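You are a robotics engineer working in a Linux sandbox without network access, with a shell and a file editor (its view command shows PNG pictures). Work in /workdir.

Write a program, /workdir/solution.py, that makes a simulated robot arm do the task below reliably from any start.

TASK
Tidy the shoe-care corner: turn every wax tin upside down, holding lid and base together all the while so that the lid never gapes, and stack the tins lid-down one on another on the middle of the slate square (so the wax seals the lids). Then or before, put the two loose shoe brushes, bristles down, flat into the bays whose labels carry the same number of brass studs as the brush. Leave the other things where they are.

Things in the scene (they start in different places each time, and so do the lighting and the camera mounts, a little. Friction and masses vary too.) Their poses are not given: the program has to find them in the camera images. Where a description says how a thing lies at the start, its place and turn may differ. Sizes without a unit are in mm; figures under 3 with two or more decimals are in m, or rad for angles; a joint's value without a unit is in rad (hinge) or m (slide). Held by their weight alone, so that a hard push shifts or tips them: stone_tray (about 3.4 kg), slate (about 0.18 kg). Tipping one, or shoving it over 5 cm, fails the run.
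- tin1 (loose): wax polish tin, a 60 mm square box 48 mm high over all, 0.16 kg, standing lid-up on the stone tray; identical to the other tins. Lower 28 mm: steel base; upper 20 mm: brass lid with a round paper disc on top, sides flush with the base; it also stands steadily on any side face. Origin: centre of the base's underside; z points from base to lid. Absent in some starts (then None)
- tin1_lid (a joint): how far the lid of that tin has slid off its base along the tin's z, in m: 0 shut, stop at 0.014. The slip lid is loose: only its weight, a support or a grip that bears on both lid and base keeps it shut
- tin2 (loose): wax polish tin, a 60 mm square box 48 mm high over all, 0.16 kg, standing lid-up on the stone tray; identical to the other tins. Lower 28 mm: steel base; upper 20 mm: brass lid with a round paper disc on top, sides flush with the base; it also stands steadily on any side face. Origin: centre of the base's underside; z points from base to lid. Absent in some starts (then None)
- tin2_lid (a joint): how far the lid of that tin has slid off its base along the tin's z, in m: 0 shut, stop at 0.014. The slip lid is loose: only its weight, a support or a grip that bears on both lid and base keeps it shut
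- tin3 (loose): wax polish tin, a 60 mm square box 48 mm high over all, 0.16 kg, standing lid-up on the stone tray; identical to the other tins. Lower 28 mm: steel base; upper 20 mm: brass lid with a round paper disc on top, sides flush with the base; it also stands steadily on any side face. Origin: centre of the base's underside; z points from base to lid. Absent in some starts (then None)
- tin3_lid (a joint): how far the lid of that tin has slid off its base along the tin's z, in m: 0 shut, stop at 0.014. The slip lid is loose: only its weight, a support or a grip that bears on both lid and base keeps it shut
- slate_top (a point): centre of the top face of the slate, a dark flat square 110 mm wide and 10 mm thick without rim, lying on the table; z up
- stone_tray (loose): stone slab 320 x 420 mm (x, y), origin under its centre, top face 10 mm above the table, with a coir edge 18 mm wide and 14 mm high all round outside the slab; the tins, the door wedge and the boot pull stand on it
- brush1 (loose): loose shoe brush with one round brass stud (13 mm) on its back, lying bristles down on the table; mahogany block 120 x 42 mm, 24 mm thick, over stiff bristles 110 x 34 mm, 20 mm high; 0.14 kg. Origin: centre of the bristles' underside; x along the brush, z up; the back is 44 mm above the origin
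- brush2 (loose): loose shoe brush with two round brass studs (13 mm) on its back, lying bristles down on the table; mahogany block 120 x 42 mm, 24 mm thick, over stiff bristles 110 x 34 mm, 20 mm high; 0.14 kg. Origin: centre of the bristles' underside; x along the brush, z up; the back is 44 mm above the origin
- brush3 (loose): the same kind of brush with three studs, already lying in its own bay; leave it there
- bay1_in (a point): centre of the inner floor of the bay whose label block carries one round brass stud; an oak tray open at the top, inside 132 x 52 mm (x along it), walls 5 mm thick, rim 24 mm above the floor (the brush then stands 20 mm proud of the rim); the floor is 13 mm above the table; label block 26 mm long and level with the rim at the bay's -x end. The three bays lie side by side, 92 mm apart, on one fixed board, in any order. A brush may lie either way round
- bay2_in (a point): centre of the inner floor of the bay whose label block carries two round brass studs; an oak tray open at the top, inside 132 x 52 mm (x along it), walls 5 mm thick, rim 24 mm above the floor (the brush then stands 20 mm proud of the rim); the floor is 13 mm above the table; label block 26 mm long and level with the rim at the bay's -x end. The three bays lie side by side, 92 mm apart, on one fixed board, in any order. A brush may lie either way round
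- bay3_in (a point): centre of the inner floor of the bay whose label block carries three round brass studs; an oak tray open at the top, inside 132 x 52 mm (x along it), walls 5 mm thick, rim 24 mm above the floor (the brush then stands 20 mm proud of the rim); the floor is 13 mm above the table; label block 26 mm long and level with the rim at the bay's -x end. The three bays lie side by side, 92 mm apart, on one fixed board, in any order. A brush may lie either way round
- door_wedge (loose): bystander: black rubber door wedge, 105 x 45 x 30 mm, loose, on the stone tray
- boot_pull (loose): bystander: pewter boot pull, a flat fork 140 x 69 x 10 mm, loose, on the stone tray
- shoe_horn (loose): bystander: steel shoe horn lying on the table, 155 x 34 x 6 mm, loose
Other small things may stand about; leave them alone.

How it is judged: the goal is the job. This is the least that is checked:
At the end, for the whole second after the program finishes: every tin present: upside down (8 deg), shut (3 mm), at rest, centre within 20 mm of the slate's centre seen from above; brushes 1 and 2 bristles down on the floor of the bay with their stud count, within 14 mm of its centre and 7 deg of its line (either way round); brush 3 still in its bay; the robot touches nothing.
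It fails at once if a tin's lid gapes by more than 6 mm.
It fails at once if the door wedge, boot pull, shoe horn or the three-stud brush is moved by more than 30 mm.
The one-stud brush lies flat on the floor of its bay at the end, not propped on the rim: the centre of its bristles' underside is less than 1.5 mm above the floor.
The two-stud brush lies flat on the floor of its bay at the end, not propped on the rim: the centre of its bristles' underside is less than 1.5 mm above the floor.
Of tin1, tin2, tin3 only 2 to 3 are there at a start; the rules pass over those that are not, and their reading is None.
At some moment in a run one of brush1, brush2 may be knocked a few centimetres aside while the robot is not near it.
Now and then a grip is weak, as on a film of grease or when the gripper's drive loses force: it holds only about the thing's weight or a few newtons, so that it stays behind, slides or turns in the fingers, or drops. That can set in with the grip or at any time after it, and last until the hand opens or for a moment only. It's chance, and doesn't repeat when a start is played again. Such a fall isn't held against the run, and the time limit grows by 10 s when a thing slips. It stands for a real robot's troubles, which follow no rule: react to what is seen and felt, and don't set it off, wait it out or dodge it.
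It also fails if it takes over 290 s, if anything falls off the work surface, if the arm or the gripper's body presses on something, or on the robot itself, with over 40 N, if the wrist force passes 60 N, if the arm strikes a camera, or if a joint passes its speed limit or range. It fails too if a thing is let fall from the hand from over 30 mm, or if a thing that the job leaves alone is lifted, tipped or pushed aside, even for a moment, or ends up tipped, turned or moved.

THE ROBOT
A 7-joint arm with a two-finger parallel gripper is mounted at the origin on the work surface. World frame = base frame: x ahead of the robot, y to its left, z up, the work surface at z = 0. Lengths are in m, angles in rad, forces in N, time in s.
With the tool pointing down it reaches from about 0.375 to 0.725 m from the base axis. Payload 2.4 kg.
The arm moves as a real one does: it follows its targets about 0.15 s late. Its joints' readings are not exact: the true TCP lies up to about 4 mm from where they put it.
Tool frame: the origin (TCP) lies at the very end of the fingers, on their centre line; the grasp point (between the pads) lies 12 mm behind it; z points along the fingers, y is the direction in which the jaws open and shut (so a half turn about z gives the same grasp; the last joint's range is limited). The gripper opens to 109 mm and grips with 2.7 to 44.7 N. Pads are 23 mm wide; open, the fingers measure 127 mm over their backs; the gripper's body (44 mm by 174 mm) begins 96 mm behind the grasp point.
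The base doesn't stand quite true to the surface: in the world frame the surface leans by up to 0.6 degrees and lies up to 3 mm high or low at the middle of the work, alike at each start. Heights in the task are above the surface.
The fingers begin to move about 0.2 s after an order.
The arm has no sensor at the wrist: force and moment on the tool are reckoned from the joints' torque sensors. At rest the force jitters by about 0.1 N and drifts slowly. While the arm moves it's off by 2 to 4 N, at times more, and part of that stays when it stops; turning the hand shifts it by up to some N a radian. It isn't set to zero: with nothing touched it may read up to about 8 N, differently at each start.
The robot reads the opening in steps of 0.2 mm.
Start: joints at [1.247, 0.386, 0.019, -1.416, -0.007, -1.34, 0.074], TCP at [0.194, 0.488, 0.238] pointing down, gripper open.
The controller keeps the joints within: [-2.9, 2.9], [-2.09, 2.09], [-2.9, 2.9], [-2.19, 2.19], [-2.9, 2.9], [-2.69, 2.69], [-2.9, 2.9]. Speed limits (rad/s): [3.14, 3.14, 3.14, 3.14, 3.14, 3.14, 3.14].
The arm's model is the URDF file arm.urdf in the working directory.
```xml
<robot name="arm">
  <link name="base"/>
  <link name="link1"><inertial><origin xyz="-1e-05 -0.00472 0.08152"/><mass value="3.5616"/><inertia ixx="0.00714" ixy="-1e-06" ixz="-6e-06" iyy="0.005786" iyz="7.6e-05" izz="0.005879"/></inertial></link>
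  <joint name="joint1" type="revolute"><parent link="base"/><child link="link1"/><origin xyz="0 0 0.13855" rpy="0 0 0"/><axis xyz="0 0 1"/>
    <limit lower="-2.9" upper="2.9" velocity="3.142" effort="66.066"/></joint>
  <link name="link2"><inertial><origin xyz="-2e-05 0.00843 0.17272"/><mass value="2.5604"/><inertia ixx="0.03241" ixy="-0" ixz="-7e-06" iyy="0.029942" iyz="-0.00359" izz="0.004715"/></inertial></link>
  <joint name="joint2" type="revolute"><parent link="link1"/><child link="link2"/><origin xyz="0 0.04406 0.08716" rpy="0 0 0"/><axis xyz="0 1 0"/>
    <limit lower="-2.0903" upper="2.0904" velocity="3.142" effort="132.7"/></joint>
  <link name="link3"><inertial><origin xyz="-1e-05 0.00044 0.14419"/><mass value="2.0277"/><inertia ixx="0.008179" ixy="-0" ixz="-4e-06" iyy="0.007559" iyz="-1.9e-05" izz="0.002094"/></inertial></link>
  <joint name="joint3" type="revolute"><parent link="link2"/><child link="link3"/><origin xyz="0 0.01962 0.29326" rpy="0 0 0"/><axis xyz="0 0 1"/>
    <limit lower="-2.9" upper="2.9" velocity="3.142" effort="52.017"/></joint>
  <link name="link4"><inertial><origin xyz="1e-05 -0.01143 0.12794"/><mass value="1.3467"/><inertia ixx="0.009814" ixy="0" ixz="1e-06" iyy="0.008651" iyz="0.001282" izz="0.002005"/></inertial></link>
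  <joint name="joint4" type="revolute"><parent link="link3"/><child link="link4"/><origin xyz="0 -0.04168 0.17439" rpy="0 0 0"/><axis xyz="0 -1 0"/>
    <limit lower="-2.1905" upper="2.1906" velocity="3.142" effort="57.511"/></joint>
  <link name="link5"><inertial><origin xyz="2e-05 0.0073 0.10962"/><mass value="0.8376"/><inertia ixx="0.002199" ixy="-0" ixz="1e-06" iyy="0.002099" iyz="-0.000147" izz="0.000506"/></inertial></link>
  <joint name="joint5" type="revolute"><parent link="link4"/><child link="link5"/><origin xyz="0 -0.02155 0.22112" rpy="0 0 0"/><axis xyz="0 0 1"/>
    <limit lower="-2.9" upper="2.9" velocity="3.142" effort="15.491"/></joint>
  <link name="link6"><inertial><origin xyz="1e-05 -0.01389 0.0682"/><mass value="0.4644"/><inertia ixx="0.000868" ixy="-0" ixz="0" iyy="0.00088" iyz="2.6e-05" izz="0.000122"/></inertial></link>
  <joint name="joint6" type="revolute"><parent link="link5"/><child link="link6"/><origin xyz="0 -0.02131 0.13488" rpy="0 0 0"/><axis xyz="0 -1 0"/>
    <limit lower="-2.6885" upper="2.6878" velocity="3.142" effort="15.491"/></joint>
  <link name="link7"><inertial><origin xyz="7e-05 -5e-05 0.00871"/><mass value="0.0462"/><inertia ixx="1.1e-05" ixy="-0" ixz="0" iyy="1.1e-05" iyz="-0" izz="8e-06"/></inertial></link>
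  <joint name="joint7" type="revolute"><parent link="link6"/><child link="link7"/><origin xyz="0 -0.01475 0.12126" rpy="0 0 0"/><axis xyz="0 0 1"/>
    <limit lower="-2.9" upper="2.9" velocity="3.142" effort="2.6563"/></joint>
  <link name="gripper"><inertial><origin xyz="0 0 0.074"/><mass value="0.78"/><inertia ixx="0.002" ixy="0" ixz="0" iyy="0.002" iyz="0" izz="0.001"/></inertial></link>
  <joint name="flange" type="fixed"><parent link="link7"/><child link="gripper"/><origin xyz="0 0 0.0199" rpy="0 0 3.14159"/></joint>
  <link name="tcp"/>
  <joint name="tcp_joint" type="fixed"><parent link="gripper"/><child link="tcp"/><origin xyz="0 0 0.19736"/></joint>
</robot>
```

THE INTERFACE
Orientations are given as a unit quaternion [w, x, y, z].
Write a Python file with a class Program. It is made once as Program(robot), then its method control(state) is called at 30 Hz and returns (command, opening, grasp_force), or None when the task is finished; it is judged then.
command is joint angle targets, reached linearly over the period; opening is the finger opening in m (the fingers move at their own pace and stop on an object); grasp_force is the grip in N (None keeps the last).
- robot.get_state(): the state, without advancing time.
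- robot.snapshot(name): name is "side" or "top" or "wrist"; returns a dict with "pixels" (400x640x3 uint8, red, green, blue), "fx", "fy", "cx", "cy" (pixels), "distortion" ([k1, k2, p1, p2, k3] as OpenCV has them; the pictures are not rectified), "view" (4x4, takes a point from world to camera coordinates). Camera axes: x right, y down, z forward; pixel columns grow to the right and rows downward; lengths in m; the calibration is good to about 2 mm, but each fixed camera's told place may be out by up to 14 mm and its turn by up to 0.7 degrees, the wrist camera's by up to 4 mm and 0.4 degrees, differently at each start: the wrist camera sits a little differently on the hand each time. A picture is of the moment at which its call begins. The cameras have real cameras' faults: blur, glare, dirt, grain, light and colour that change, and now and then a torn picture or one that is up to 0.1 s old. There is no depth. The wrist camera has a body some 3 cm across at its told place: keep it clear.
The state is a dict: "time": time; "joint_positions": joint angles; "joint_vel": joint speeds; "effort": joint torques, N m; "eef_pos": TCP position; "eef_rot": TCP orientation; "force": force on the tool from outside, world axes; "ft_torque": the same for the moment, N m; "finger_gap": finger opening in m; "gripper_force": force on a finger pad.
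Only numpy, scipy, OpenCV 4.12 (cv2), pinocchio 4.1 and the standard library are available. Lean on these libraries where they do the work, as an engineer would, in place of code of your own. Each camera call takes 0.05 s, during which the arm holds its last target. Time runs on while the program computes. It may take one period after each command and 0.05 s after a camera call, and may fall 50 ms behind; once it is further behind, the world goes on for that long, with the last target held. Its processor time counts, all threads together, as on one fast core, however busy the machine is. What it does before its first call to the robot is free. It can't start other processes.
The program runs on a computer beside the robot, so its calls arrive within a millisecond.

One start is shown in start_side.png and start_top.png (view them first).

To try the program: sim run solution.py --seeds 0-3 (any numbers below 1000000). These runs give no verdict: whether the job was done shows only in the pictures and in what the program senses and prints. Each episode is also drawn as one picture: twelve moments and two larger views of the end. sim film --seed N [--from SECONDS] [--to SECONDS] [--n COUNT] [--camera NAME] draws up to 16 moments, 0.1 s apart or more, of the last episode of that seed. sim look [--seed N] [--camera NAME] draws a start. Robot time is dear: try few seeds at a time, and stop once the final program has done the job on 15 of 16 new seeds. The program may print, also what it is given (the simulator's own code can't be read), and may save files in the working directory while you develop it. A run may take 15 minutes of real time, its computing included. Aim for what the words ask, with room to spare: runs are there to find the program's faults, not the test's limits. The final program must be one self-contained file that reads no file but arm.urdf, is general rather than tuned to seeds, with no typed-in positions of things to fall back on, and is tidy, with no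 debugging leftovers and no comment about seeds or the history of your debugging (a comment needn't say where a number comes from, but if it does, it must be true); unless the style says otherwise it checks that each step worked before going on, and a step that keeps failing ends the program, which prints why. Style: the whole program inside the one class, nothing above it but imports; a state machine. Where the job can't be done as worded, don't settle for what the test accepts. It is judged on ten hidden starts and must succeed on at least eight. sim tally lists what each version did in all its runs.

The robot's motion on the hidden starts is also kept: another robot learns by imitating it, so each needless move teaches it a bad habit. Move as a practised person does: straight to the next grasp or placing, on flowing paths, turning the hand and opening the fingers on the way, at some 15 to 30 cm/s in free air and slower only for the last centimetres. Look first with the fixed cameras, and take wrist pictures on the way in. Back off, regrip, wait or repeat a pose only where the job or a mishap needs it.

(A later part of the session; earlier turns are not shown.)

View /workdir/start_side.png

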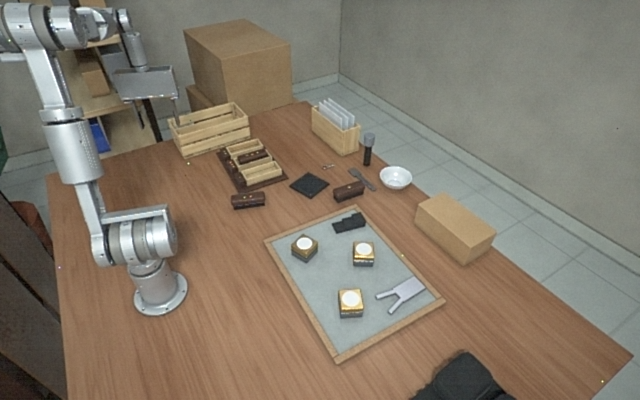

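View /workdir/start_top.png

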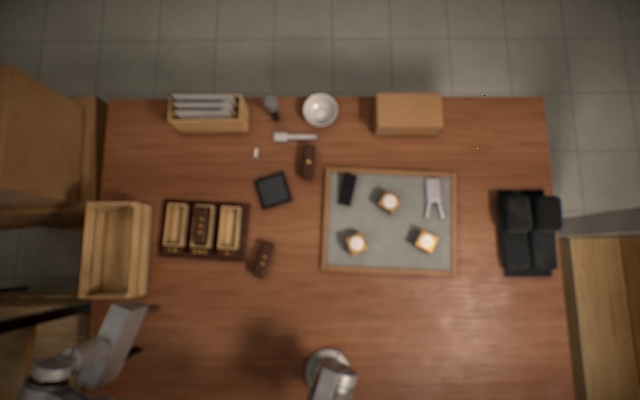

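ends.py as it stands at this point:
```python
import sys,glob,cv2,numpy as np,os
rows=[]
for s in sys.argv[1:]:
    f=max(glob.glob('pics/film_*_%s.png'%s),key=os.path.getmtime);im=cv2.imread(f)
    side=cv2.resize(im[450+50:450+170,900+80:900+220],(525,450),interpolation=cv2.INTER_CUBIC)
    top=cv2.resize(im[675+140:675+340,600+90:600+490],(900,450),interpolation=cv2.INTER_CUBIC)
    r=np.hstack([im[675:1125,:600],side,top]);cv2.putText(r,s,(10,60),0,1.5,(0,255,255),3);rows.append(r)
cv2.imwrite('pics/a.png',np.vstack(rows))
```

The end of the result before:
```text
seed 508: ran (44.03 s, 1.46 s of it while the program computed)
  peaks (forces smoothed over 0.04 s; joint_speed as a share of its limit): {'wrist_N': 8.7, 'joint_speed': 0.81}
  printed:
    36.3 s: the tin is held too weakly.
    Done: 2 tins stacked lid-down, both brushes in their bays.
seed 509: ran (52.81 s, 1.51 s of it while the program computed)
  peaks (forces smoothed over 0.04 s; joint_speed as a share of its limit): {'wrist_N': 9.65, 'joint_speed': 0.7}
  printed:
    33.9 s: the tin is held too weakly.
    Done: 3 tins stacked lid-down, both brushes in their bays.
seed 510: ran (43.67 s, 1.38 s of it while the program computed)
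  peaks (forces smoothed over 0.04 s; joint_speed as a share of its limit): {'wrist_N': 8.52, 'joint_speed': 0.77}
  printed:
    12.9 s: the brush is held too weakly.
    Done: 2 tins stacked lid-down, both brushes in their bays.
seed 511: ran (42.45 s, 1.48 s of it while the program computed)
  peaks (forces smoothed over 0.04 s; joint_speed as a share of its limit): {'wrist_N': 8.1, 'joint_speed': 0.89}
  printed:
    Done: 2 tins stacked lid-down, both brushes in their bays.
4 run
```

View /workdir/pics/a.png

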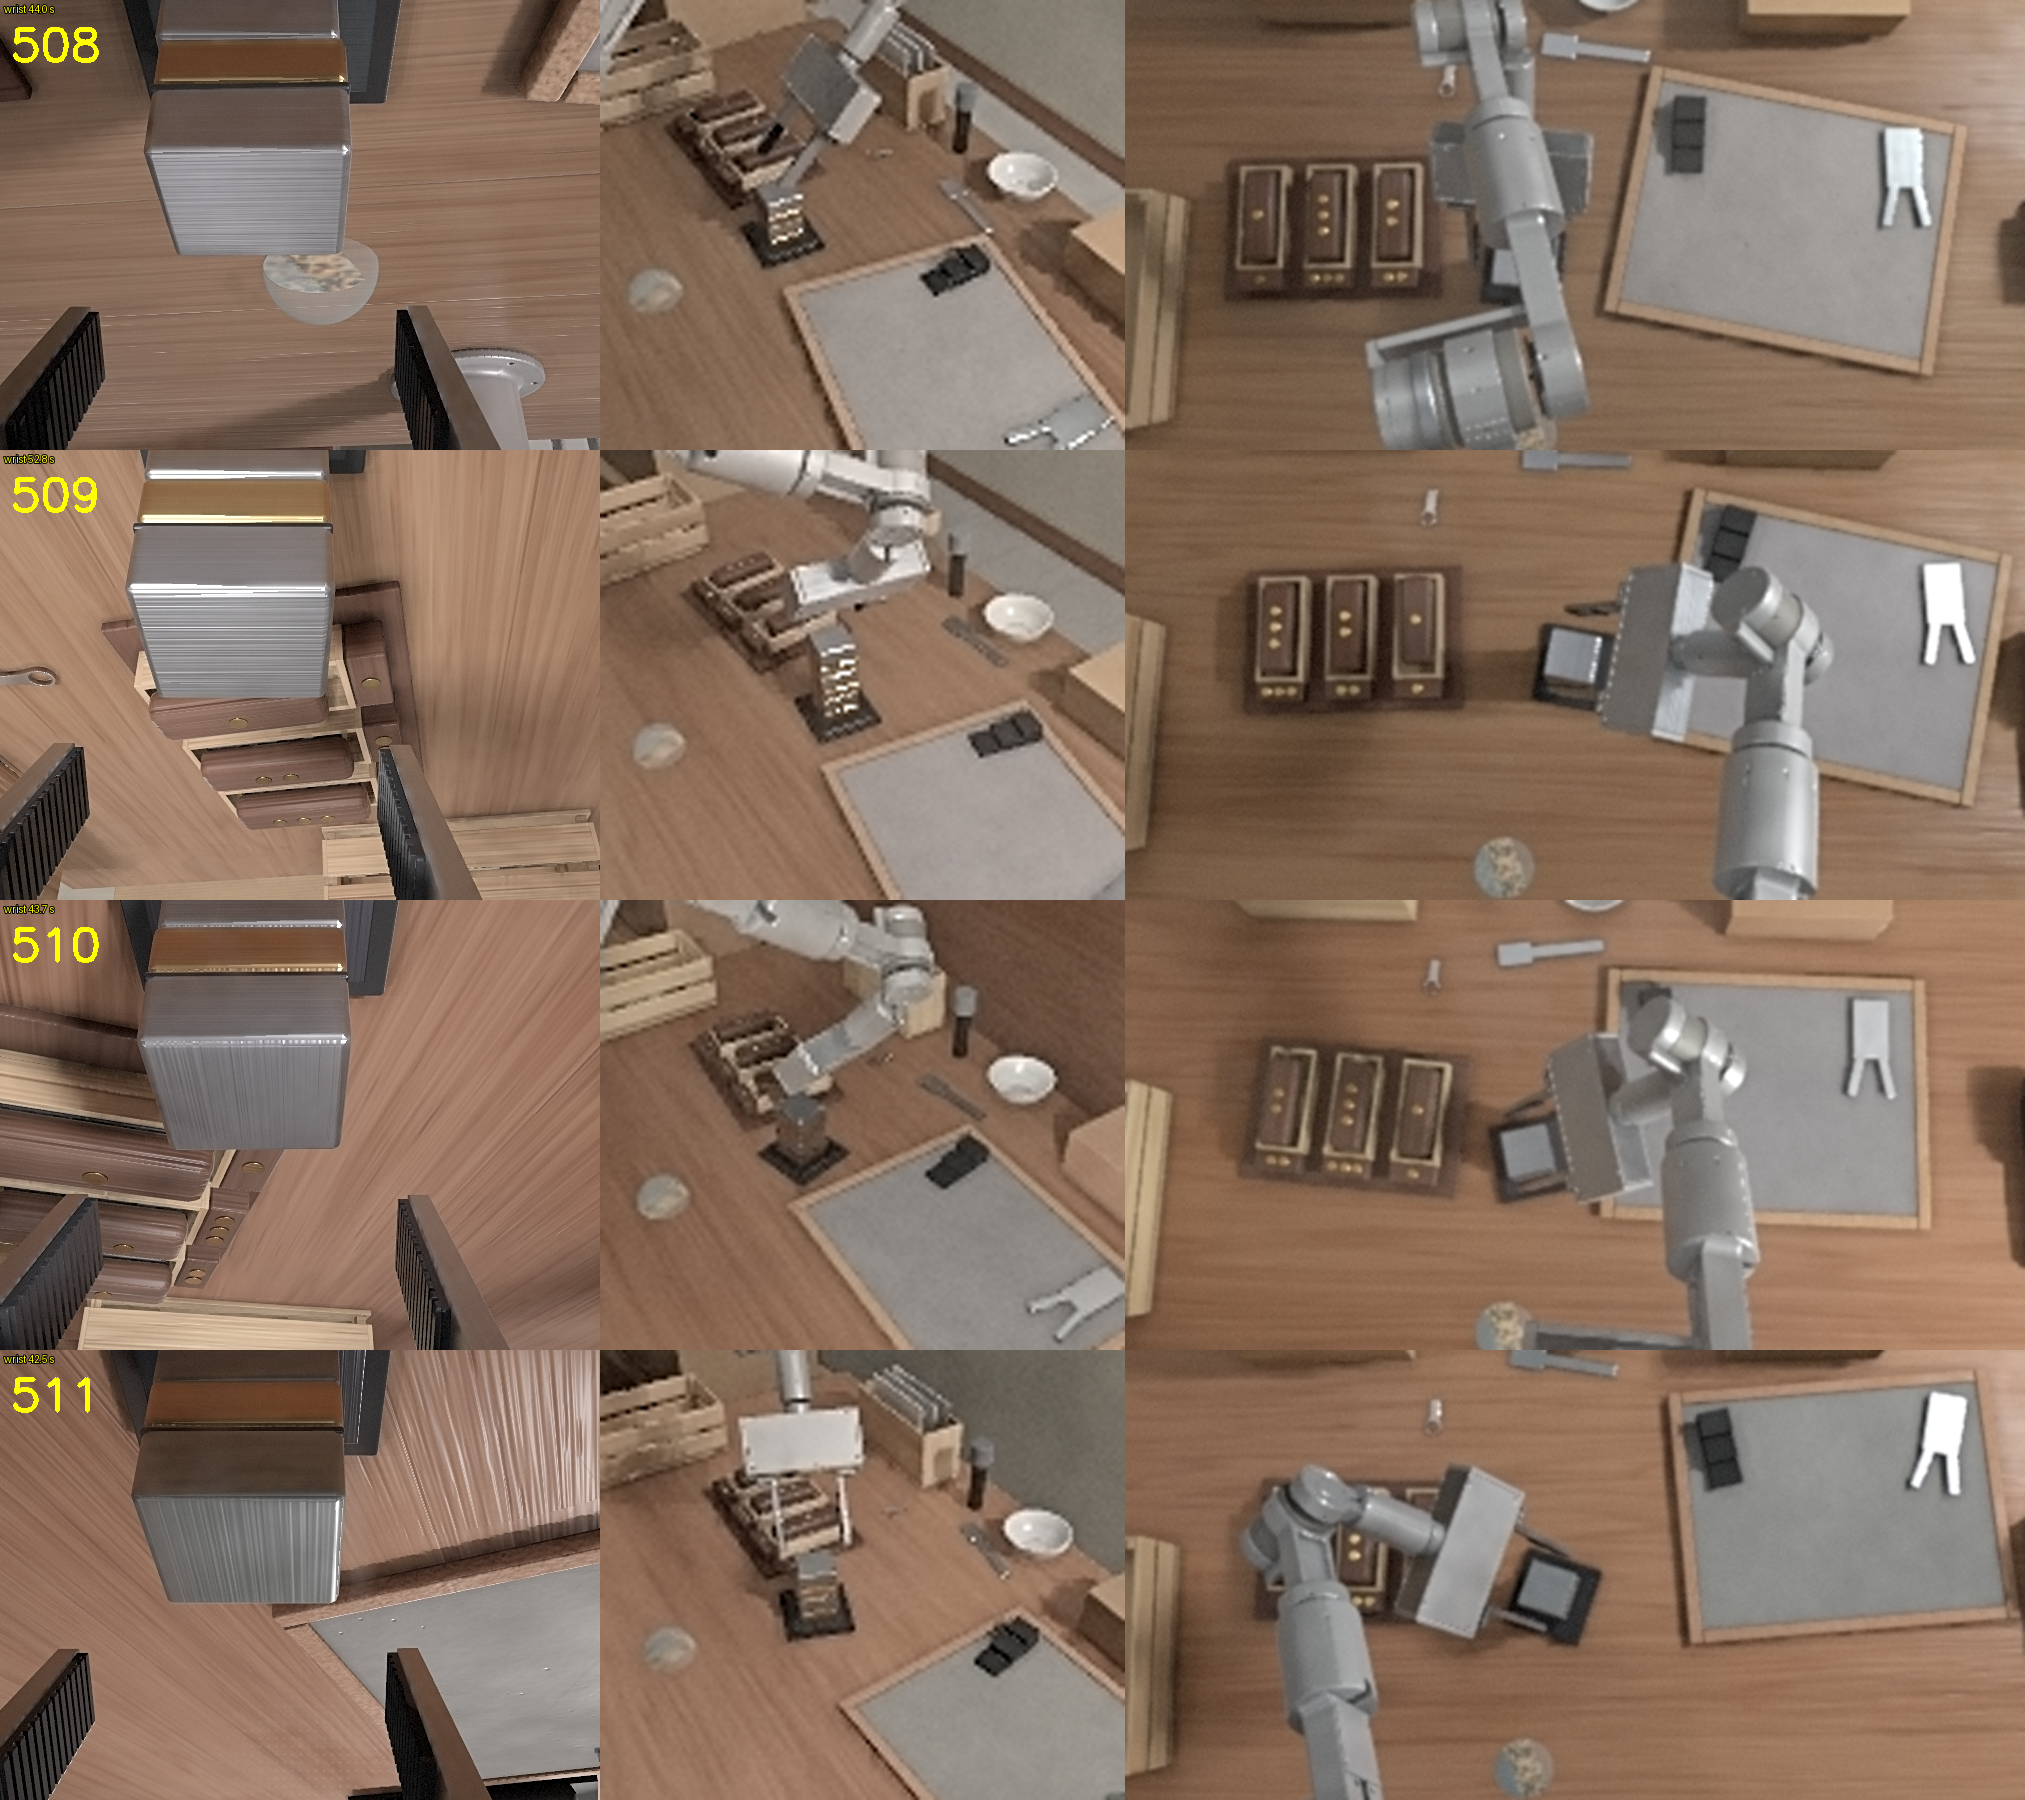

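```bash
cd /workdir && sim run solution.py --seeds 512-515 | grep -v drawn; python ends.py 512 513 514 515
```

View /workdir/pics/a.png

```text
seed 512: ran (53.08 s, 1.3 s of it while the program computed)
  peaks (forces smoothed over 0.04 s; joint_speed as a share of its limit): {'wrist_N': 7.99, 'joint_speed': 0.79}
  printed:
    18.1 s: the tin is held too weakly.
    Done: 3 tins stacked lid-down, both brushes in their bays.
seed 513: ran (41.3 s, 1.3 s of it while the program computed)
  peaks (forces smoothed over 0.04 s; joint_speed as a share of its limit): {'wrist_N': 8.14, 'joint_speed': 0.81}
  printed:
    Done: 2 tins stacked lid-down, both brushes in their bays.
seed 514: ran (52.95 s, 1.33 s of it while the program computed)
  peaks (forces smoothed over 0.04 s; joint_speed as a share of its limit): {'wrist_N': 7.57, 'joint_speed': 0.86}
  printed:
    Done: 3 tins stacked lid-down, both brushes in their bays.
seed 515: ran (39.24 s, 1.32 s of it while the program computed)
  peaks (forces smoothed over 0.04 s; joint_speed as a share of its limit): {'wrist_N': 9.96, 'joint_speed': 0.66}
  printed:
    Done: 2 tins stacked lid-down, both brushes in their bays.
4 run
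```

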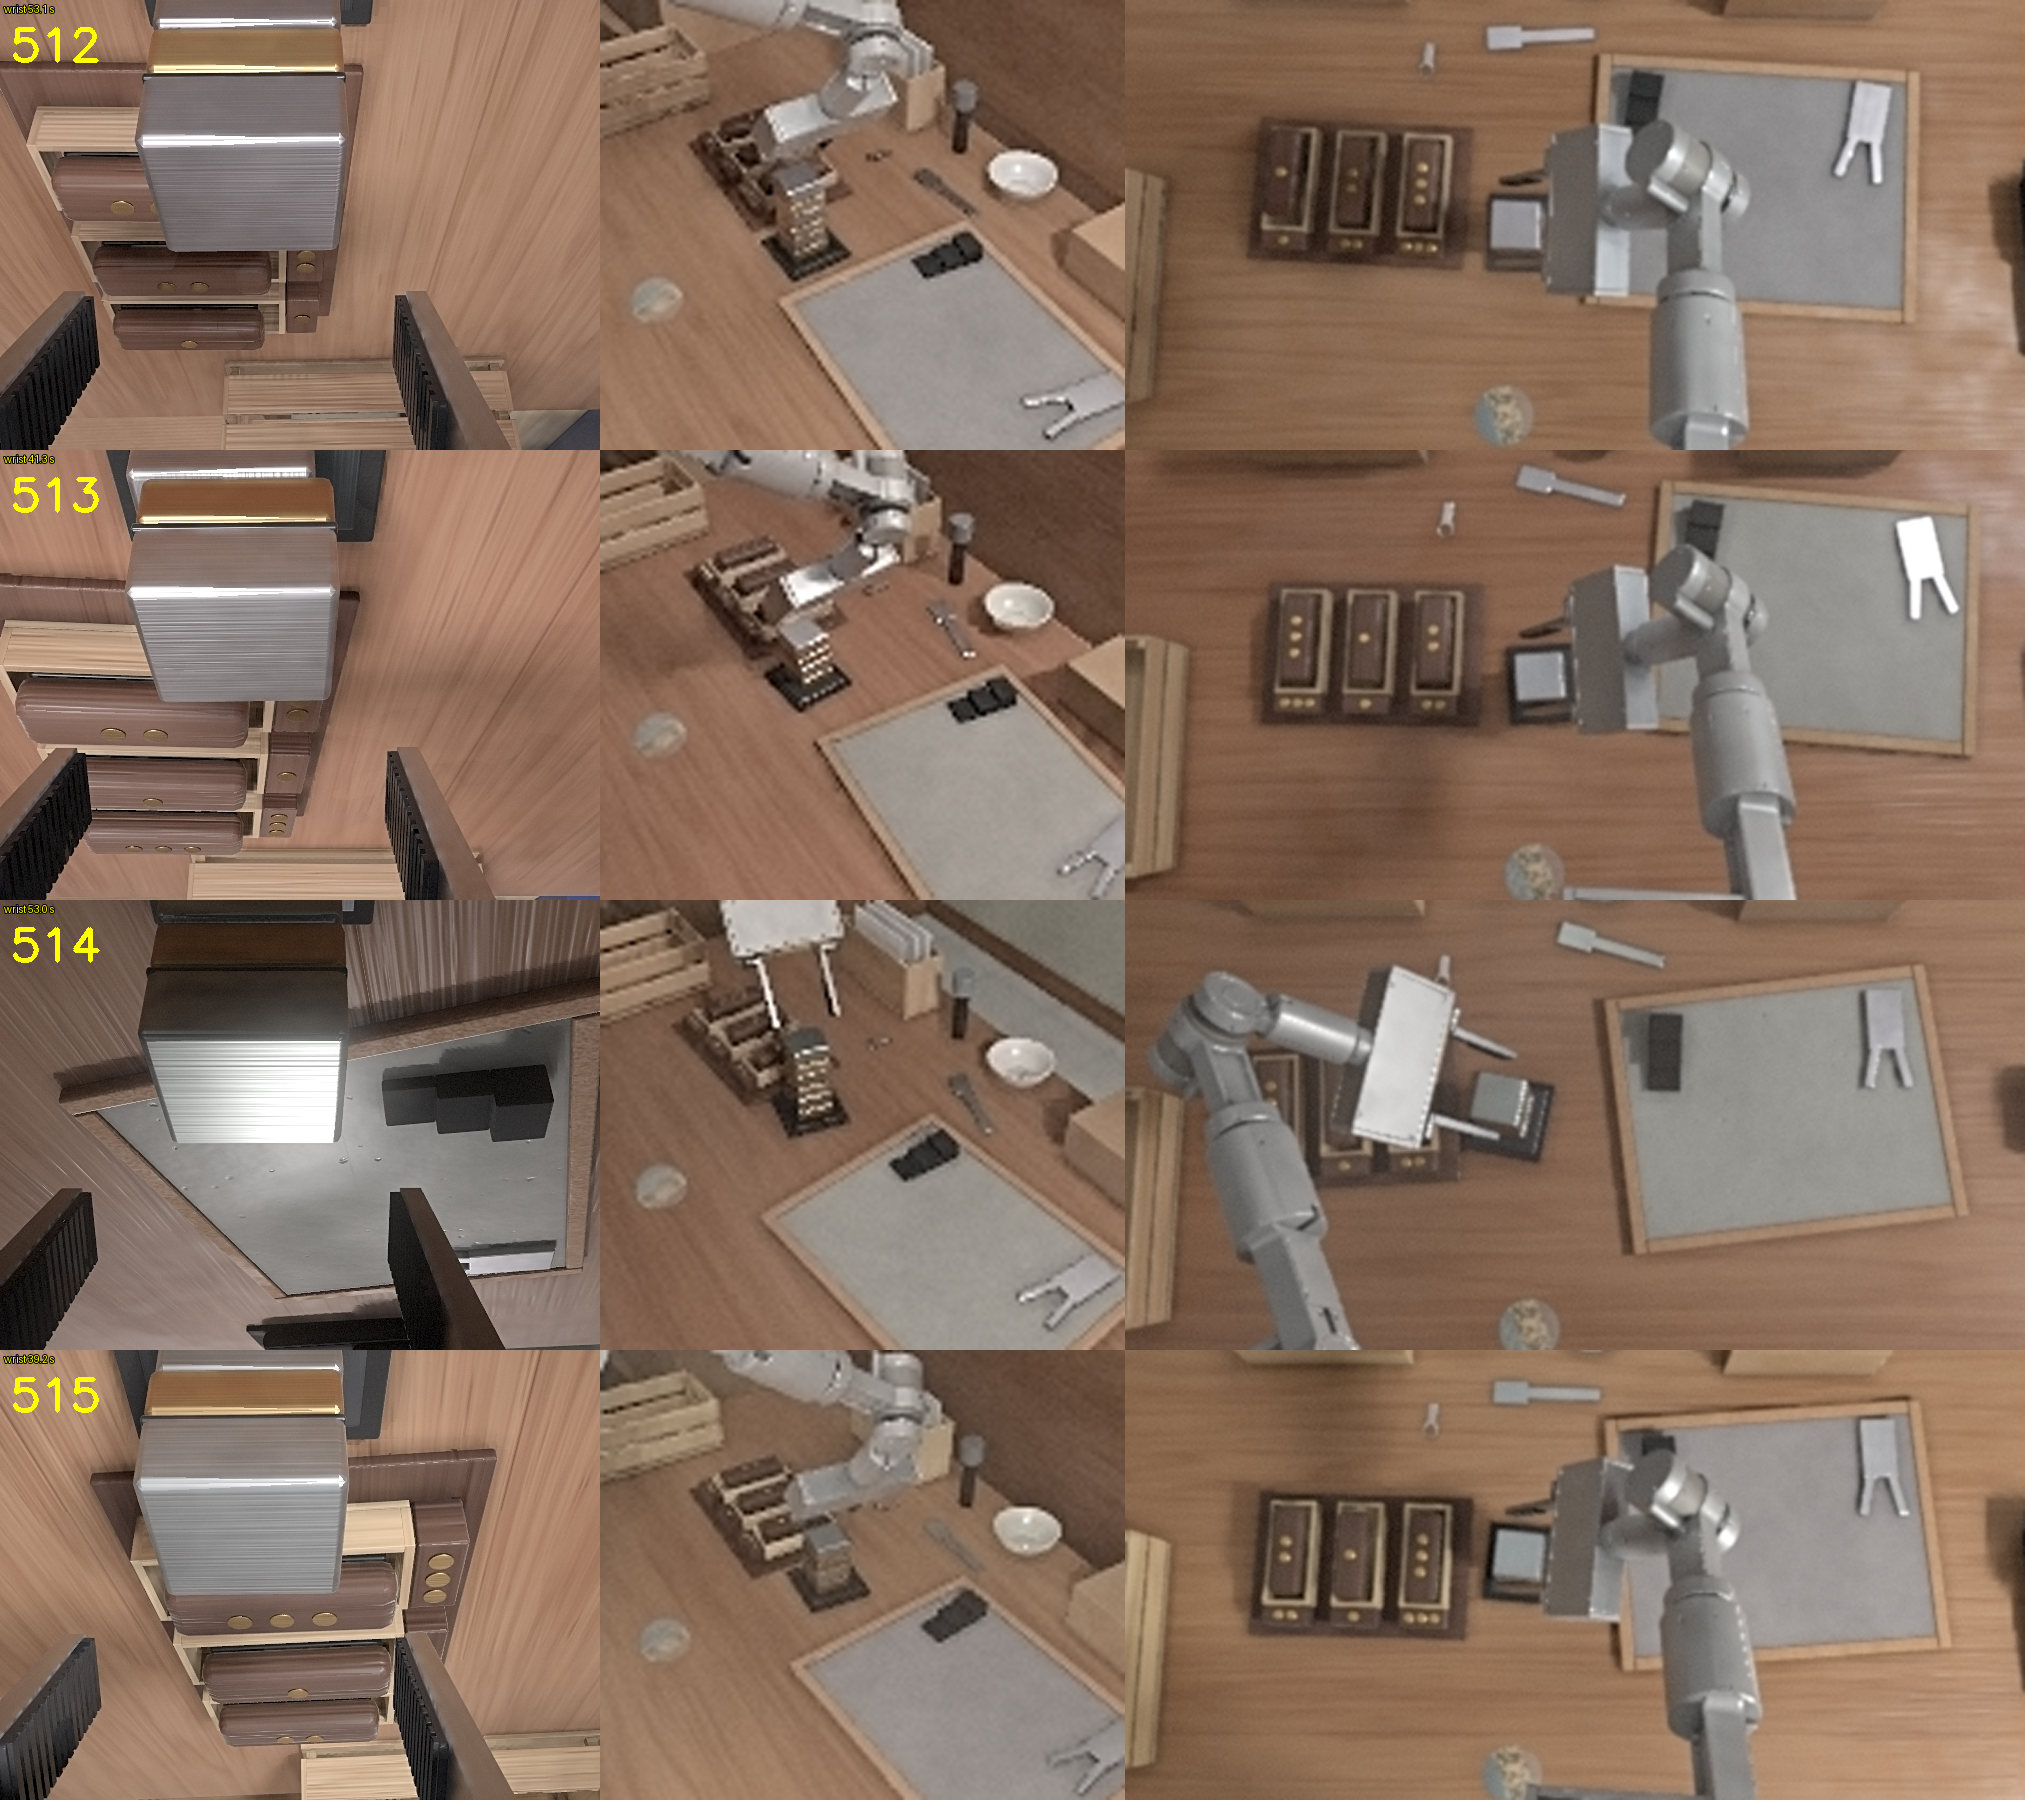

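```bash
cd /workdir && cat > chk.py <<'E'
import subprocess,cv2,numpy as np
def film(*a):
    o=subprocess.run(['sim','film',*map(str,a)],capture_output=True,text=True).stdout
    return cv2.imread(o.split('picture: ')[1].split()[0])
ims=[]
for s,T in ((502,43),(503,52.9),(507,58),(511,42.4),(514,53)):
    im=film('--seed',s,'--from',T-7,'--to',T-6,'--n',2,'--camera','top');h,w=im.shape[:2];print(im.shape)
    c=im[:,:w//2];c=c[int(.36*h):int(.68*h),int(.16*w/2):int(.52*w/2)]
    c=cv2.resize(c,(480,320),interpolation=cv2.INTER_CUBIC);cv2.putText(c,str(s),(5,30),0,1,(0,255,255),2);ims.append(c)
ims.append(ims[0]*0);cv2.imwrite('pics/a.png',np.vstack([np.hstack(ims[:3]),np.hstack(ims[3:])]))
rows=[]
for s,t in ((501,34.9),(501,44.1),(505,24.6),(506,23.0),(507,25.3),(507,27.4),(508,36.3),(509,33.9),(512,18.1)):
    im=film('--seed',s,'--from',t-.5,'--to',t+2.5,'--n',16,'--camera','wrist')
    r=np.hstack([im[225*(k//4):225*(k//4)+225,300*(k%4):300*(k%4)+230] for k in (0,2,3,5,7,9,12,15)]);cv2.putText(r,str(s),(5,45),0,.9,(0,255,255),2);rows.append(r)
cv2.imwrite('pics/b.png',np.vstack(rows))
E
python chk.py; sim tally | tail -12; md5sum solution.py; grep -n -i "seed\|debug\|todo\|open(" solution.py; grep -n "print(" solution.py; sed -n 1,48p solution.py; wc -l solution.py
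```

View /workdir/pics/a.png

View /workdir/pics/b.png

```text
(450, 1200, 3)
(450, 1200, 3)
(450, 1200, 3)
(450, 1200, 3)
(450, 1200, 3)
version 16, dev.py: 2 runs, on seeds 14; peak wrist force 8 N, highest fall 1 mm, largest shift of a thing to be left alone 0 mm
version 17, dev.py: 1 runs, on seeds 16; peak wrist force 7 N, highest fall 0 mm, largest shift of a thing to be left alone 0 mm
version 18, solution.py: 4 runs, on seeds 100-103; peak wrist force 21 N, highest fall 0 mm, largest shift of a thing to be left alone 0 mm
version 19, solution.py: 9 runs, on seeds 103-111; peak wrist force 19 N, highest fall 0 mm, largest shift of a thing to be left alone 0 mm
version 20, dev.py: 1 runs, on seeds 110; peak wrist force 19 N, highest fall 0 mm, largest shift of a thing to be left alone 0 mm
version 21, solution.py: 9 runs, on seeds 110,200-207; peak wrist force 12 N, highest fall 0 mm, largest shift of a thing to be left alone 0 mm
version 22, dev.py: 2 runs, on seeds 205,207; peak wrist force 12 N, highest fall 0 mm, largest shift of a thing to be left alone 0 mm
version 23, solution.py: 5 runs, on seeds 207,300-303; peak wrist force 13 N, highest fall 0 mm, largest shift of a thing to be left alone 0 mm
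version 24, dev.py: 1 runs, on seeds 301; peak wrist force 12 N, highest fall 0 mm, largest shift of a thing to be left alone 0 mm
version 25, solution.py: 4 runs, on seeds 400-403; peak wrist force 9 N, highest fall 0 mm, largest shift of a thing to be left alone 0 mm
version 26, dev.py: 1 runs, on seeds 400; peak wrist force 61 N, highest fall 1 mm, largest shift of a thing to be left alone 0 mm
version 27, solution.py as it stands: 17 runs, on seeds 400,500-515; peak wrist force 11 N, highest fall 0 mm, largest shift of a thing to be left alone 0 mm
6327a570b8f5676d65d5ae59f915fa55  solution.py
326:        print(f"Done: {len(self.tins)} tins stacked lid-down, both brushes in their bays.")
331:        print(f"Stopped: {reason}.")
337:        print(f"{self.state['time']:.1f} s: the {thing.kind} {what}.")
import copy
import itertools
from collections import deque
from types import SimpleNamespace

import cv2
import numpy as np
import pinocchio as pin
from scipy.spatial.transform import Rotation


class Program:
    """Tidies the shoe-care corner: the brushes into their bays, then the tins lid-down on the slate.

    A tin is turned over in two quarter turns, each made by leaning the hand from one side to the
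    other with the pads across the seam of lid and base: first onto its side where it stands, then,
    on the way to the slate, onto its lid.

    Each state is a generator that yields once per control period and returns the next state's name:

        survey -> choose -> approach -> grasp -> carry -> release -> choose ... -> finish
        a grip that weakens or slips:          carry -> secure -> carry or choose
        a thing that meets something too soon: carry -> back_off -> carry
        a thing that isn't where it should be: -> recover -> choose

    A hand pose is [x, y, z, heading, lean]: the TCP, the bearing of the hand's camera side, and the
    angle by which the fingers point from straight down towards that bearing.

    self.job is the transfer in hand: the thing, its grasp, its place ("bay", "stack", or a "spot" on
    the table or tray), and by how much the thing's height is unsure. self.hold is how it sits in the hand.
    """

    PERIOD = 1 / 30
    WORK_RING = (0.25, 0.76)  # distances from the base between which things are looked for
    GRIP = 35.0
    JOINT_SPEED = 2.0
    LEAN_ON, LEAN_BACK = np.radians(50), np.radians(-40)  # the hand's lean before and after a quarter turn
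    UPRIGHT, SIDEWAYS, LID_DOWN = 0.0, np.pi / 2, np.pi  # a tin's pitch
    BAY_PITCH, BAY_FLOOR, LABEL_X = 0.092, 0.013, -0.084
    HOVER = 0.105
    MAX_FAILURES = 6
    BUMP = "was reached for, but the hand met something"
    OUT_OF_REACH = "lies so that the planned grasp is out of reach"

    STUD_TONE = np.array([[2.0, -0.45, 0.7]])  # the blend of tones in which brass stands out from mahogany
    TABLE, STONE, COIR, SLATE = (165, 112, 78), (158, 158, 152), (185, 140, 95), (50, 53, 58)
    MAHOGANY, WALNUT, BRISTLE = (100, 66, 54), (78, 54, 45), (40, 38, 36)
    OAK, OAK_FLOOR = (222, 182, 125), (175, 138, 92)
1609 solution.py
```

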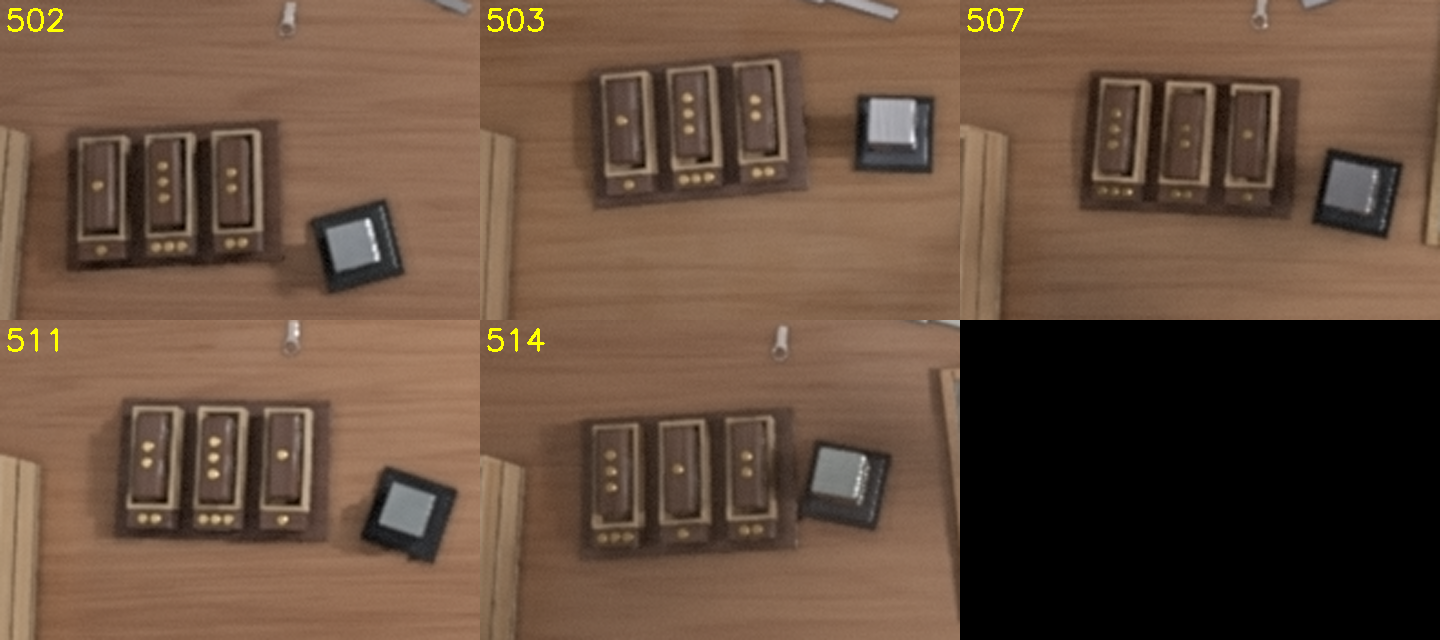

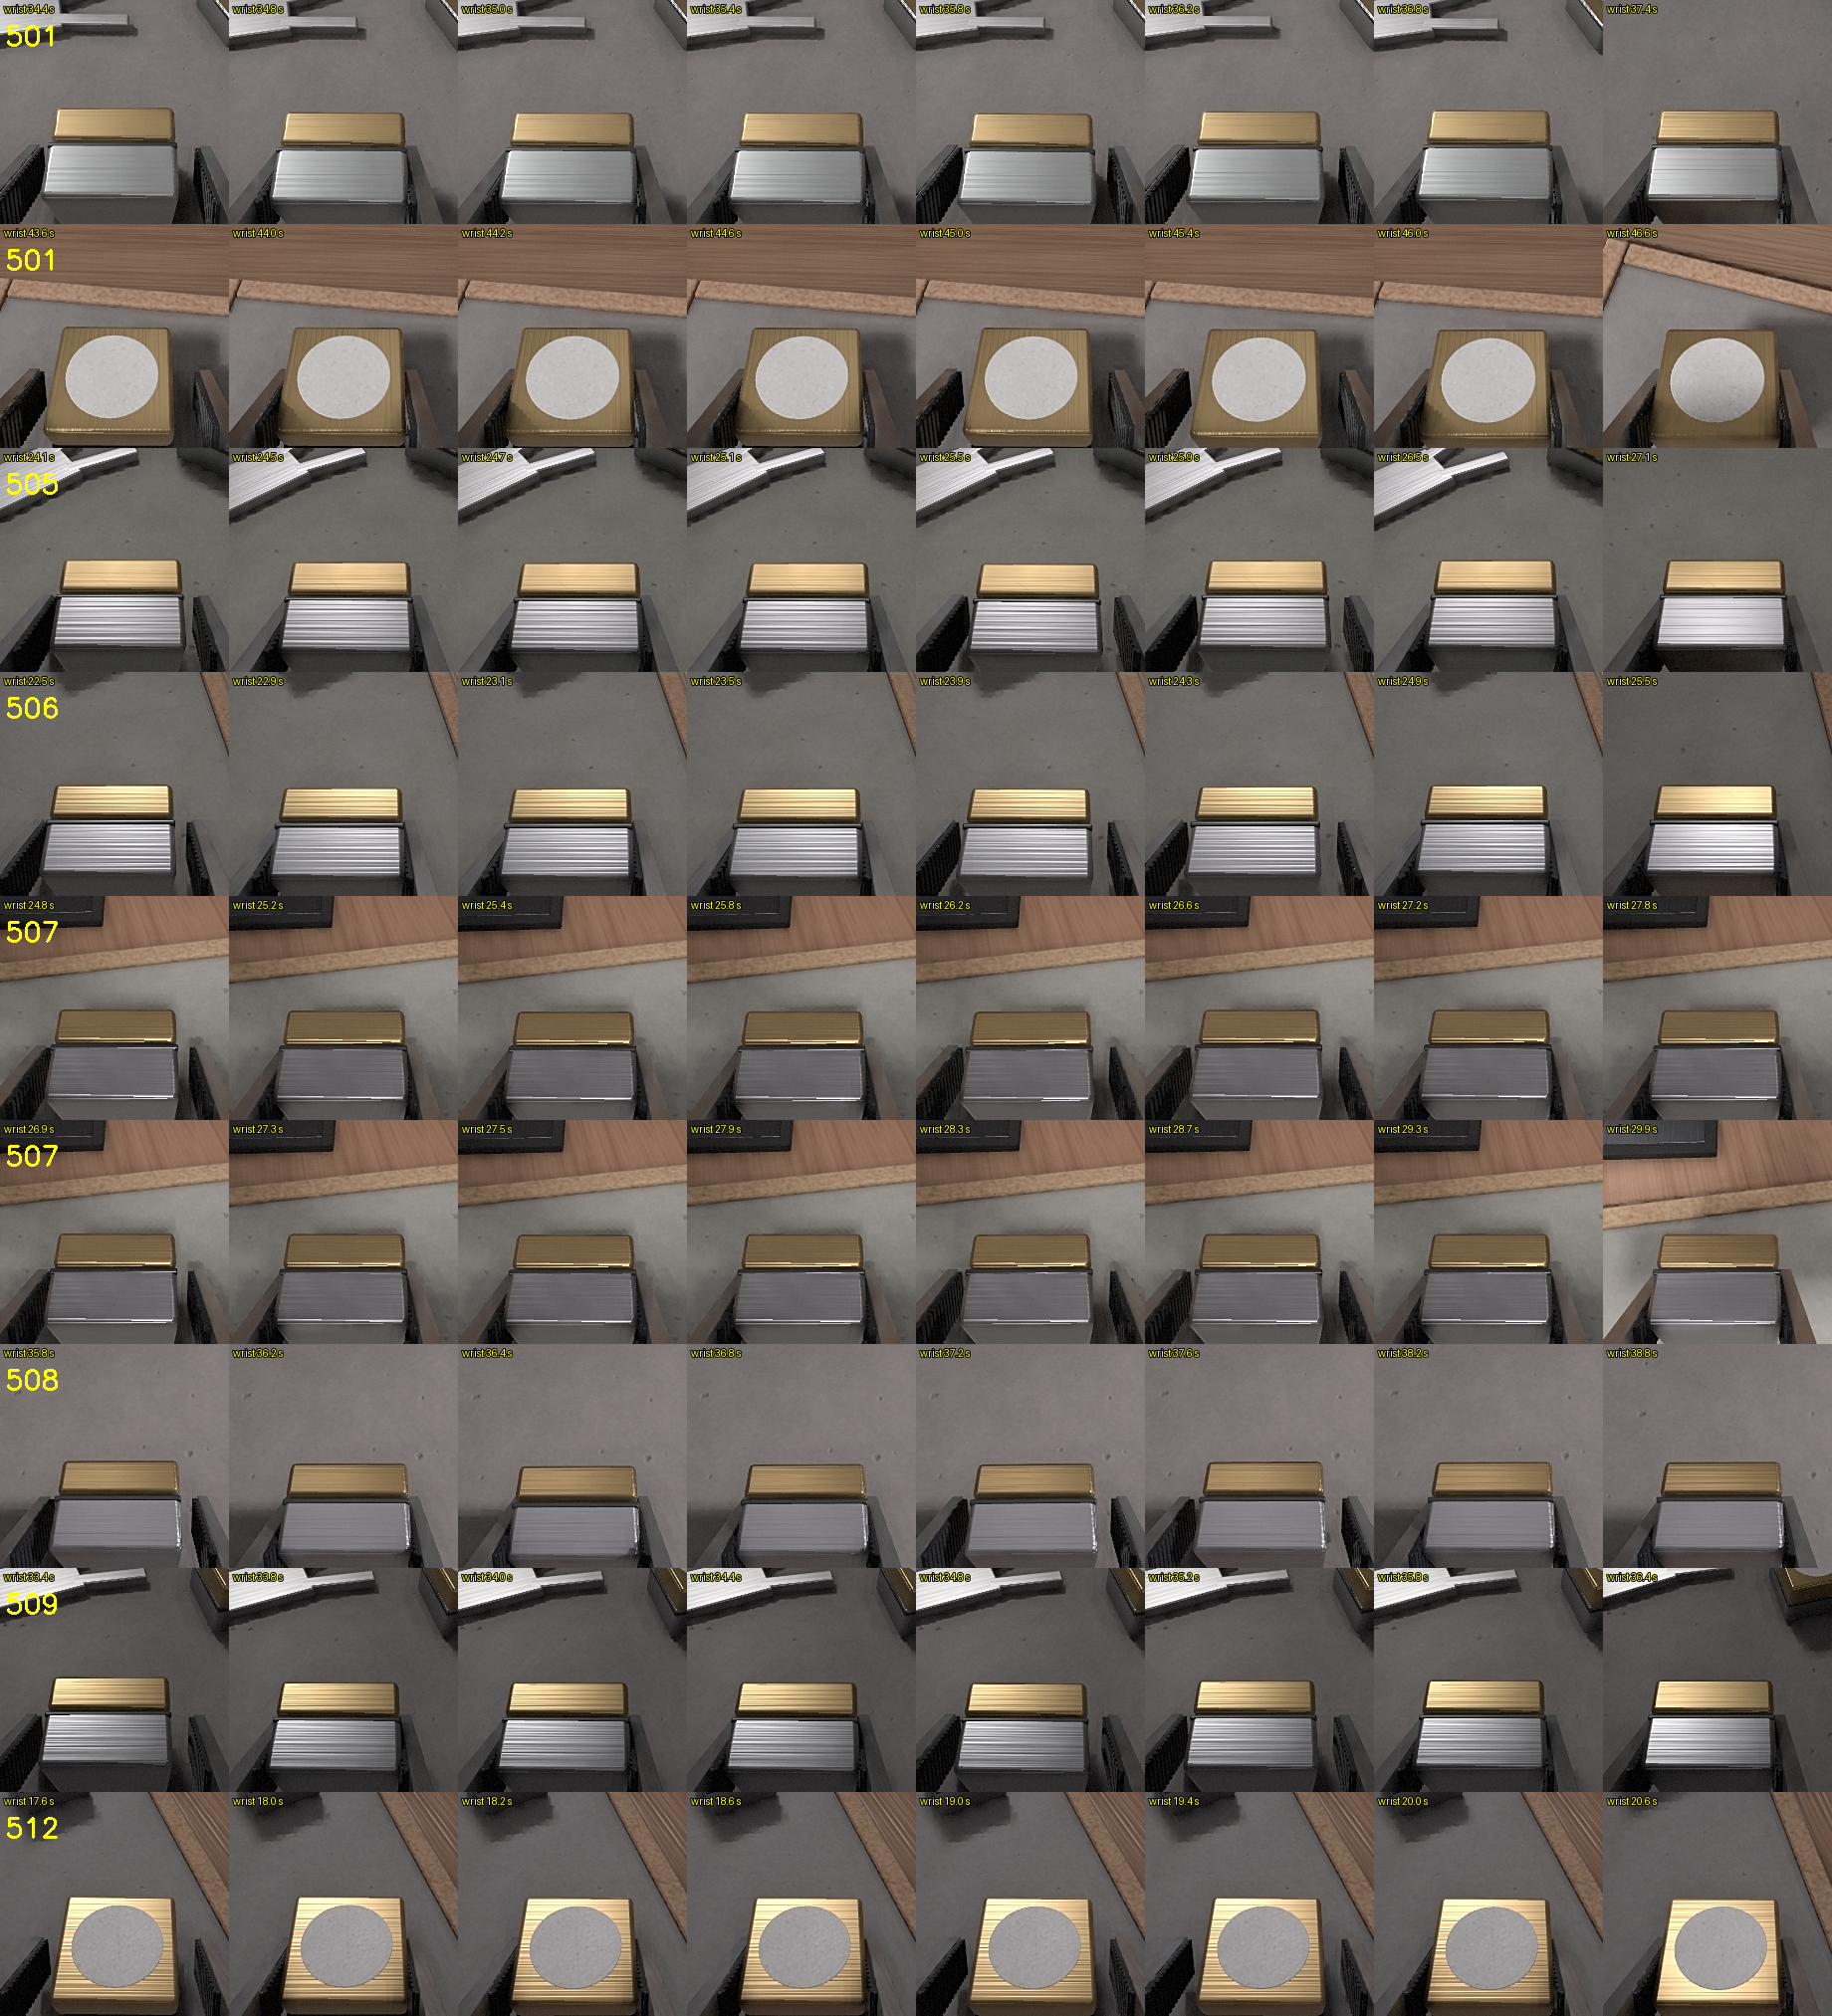

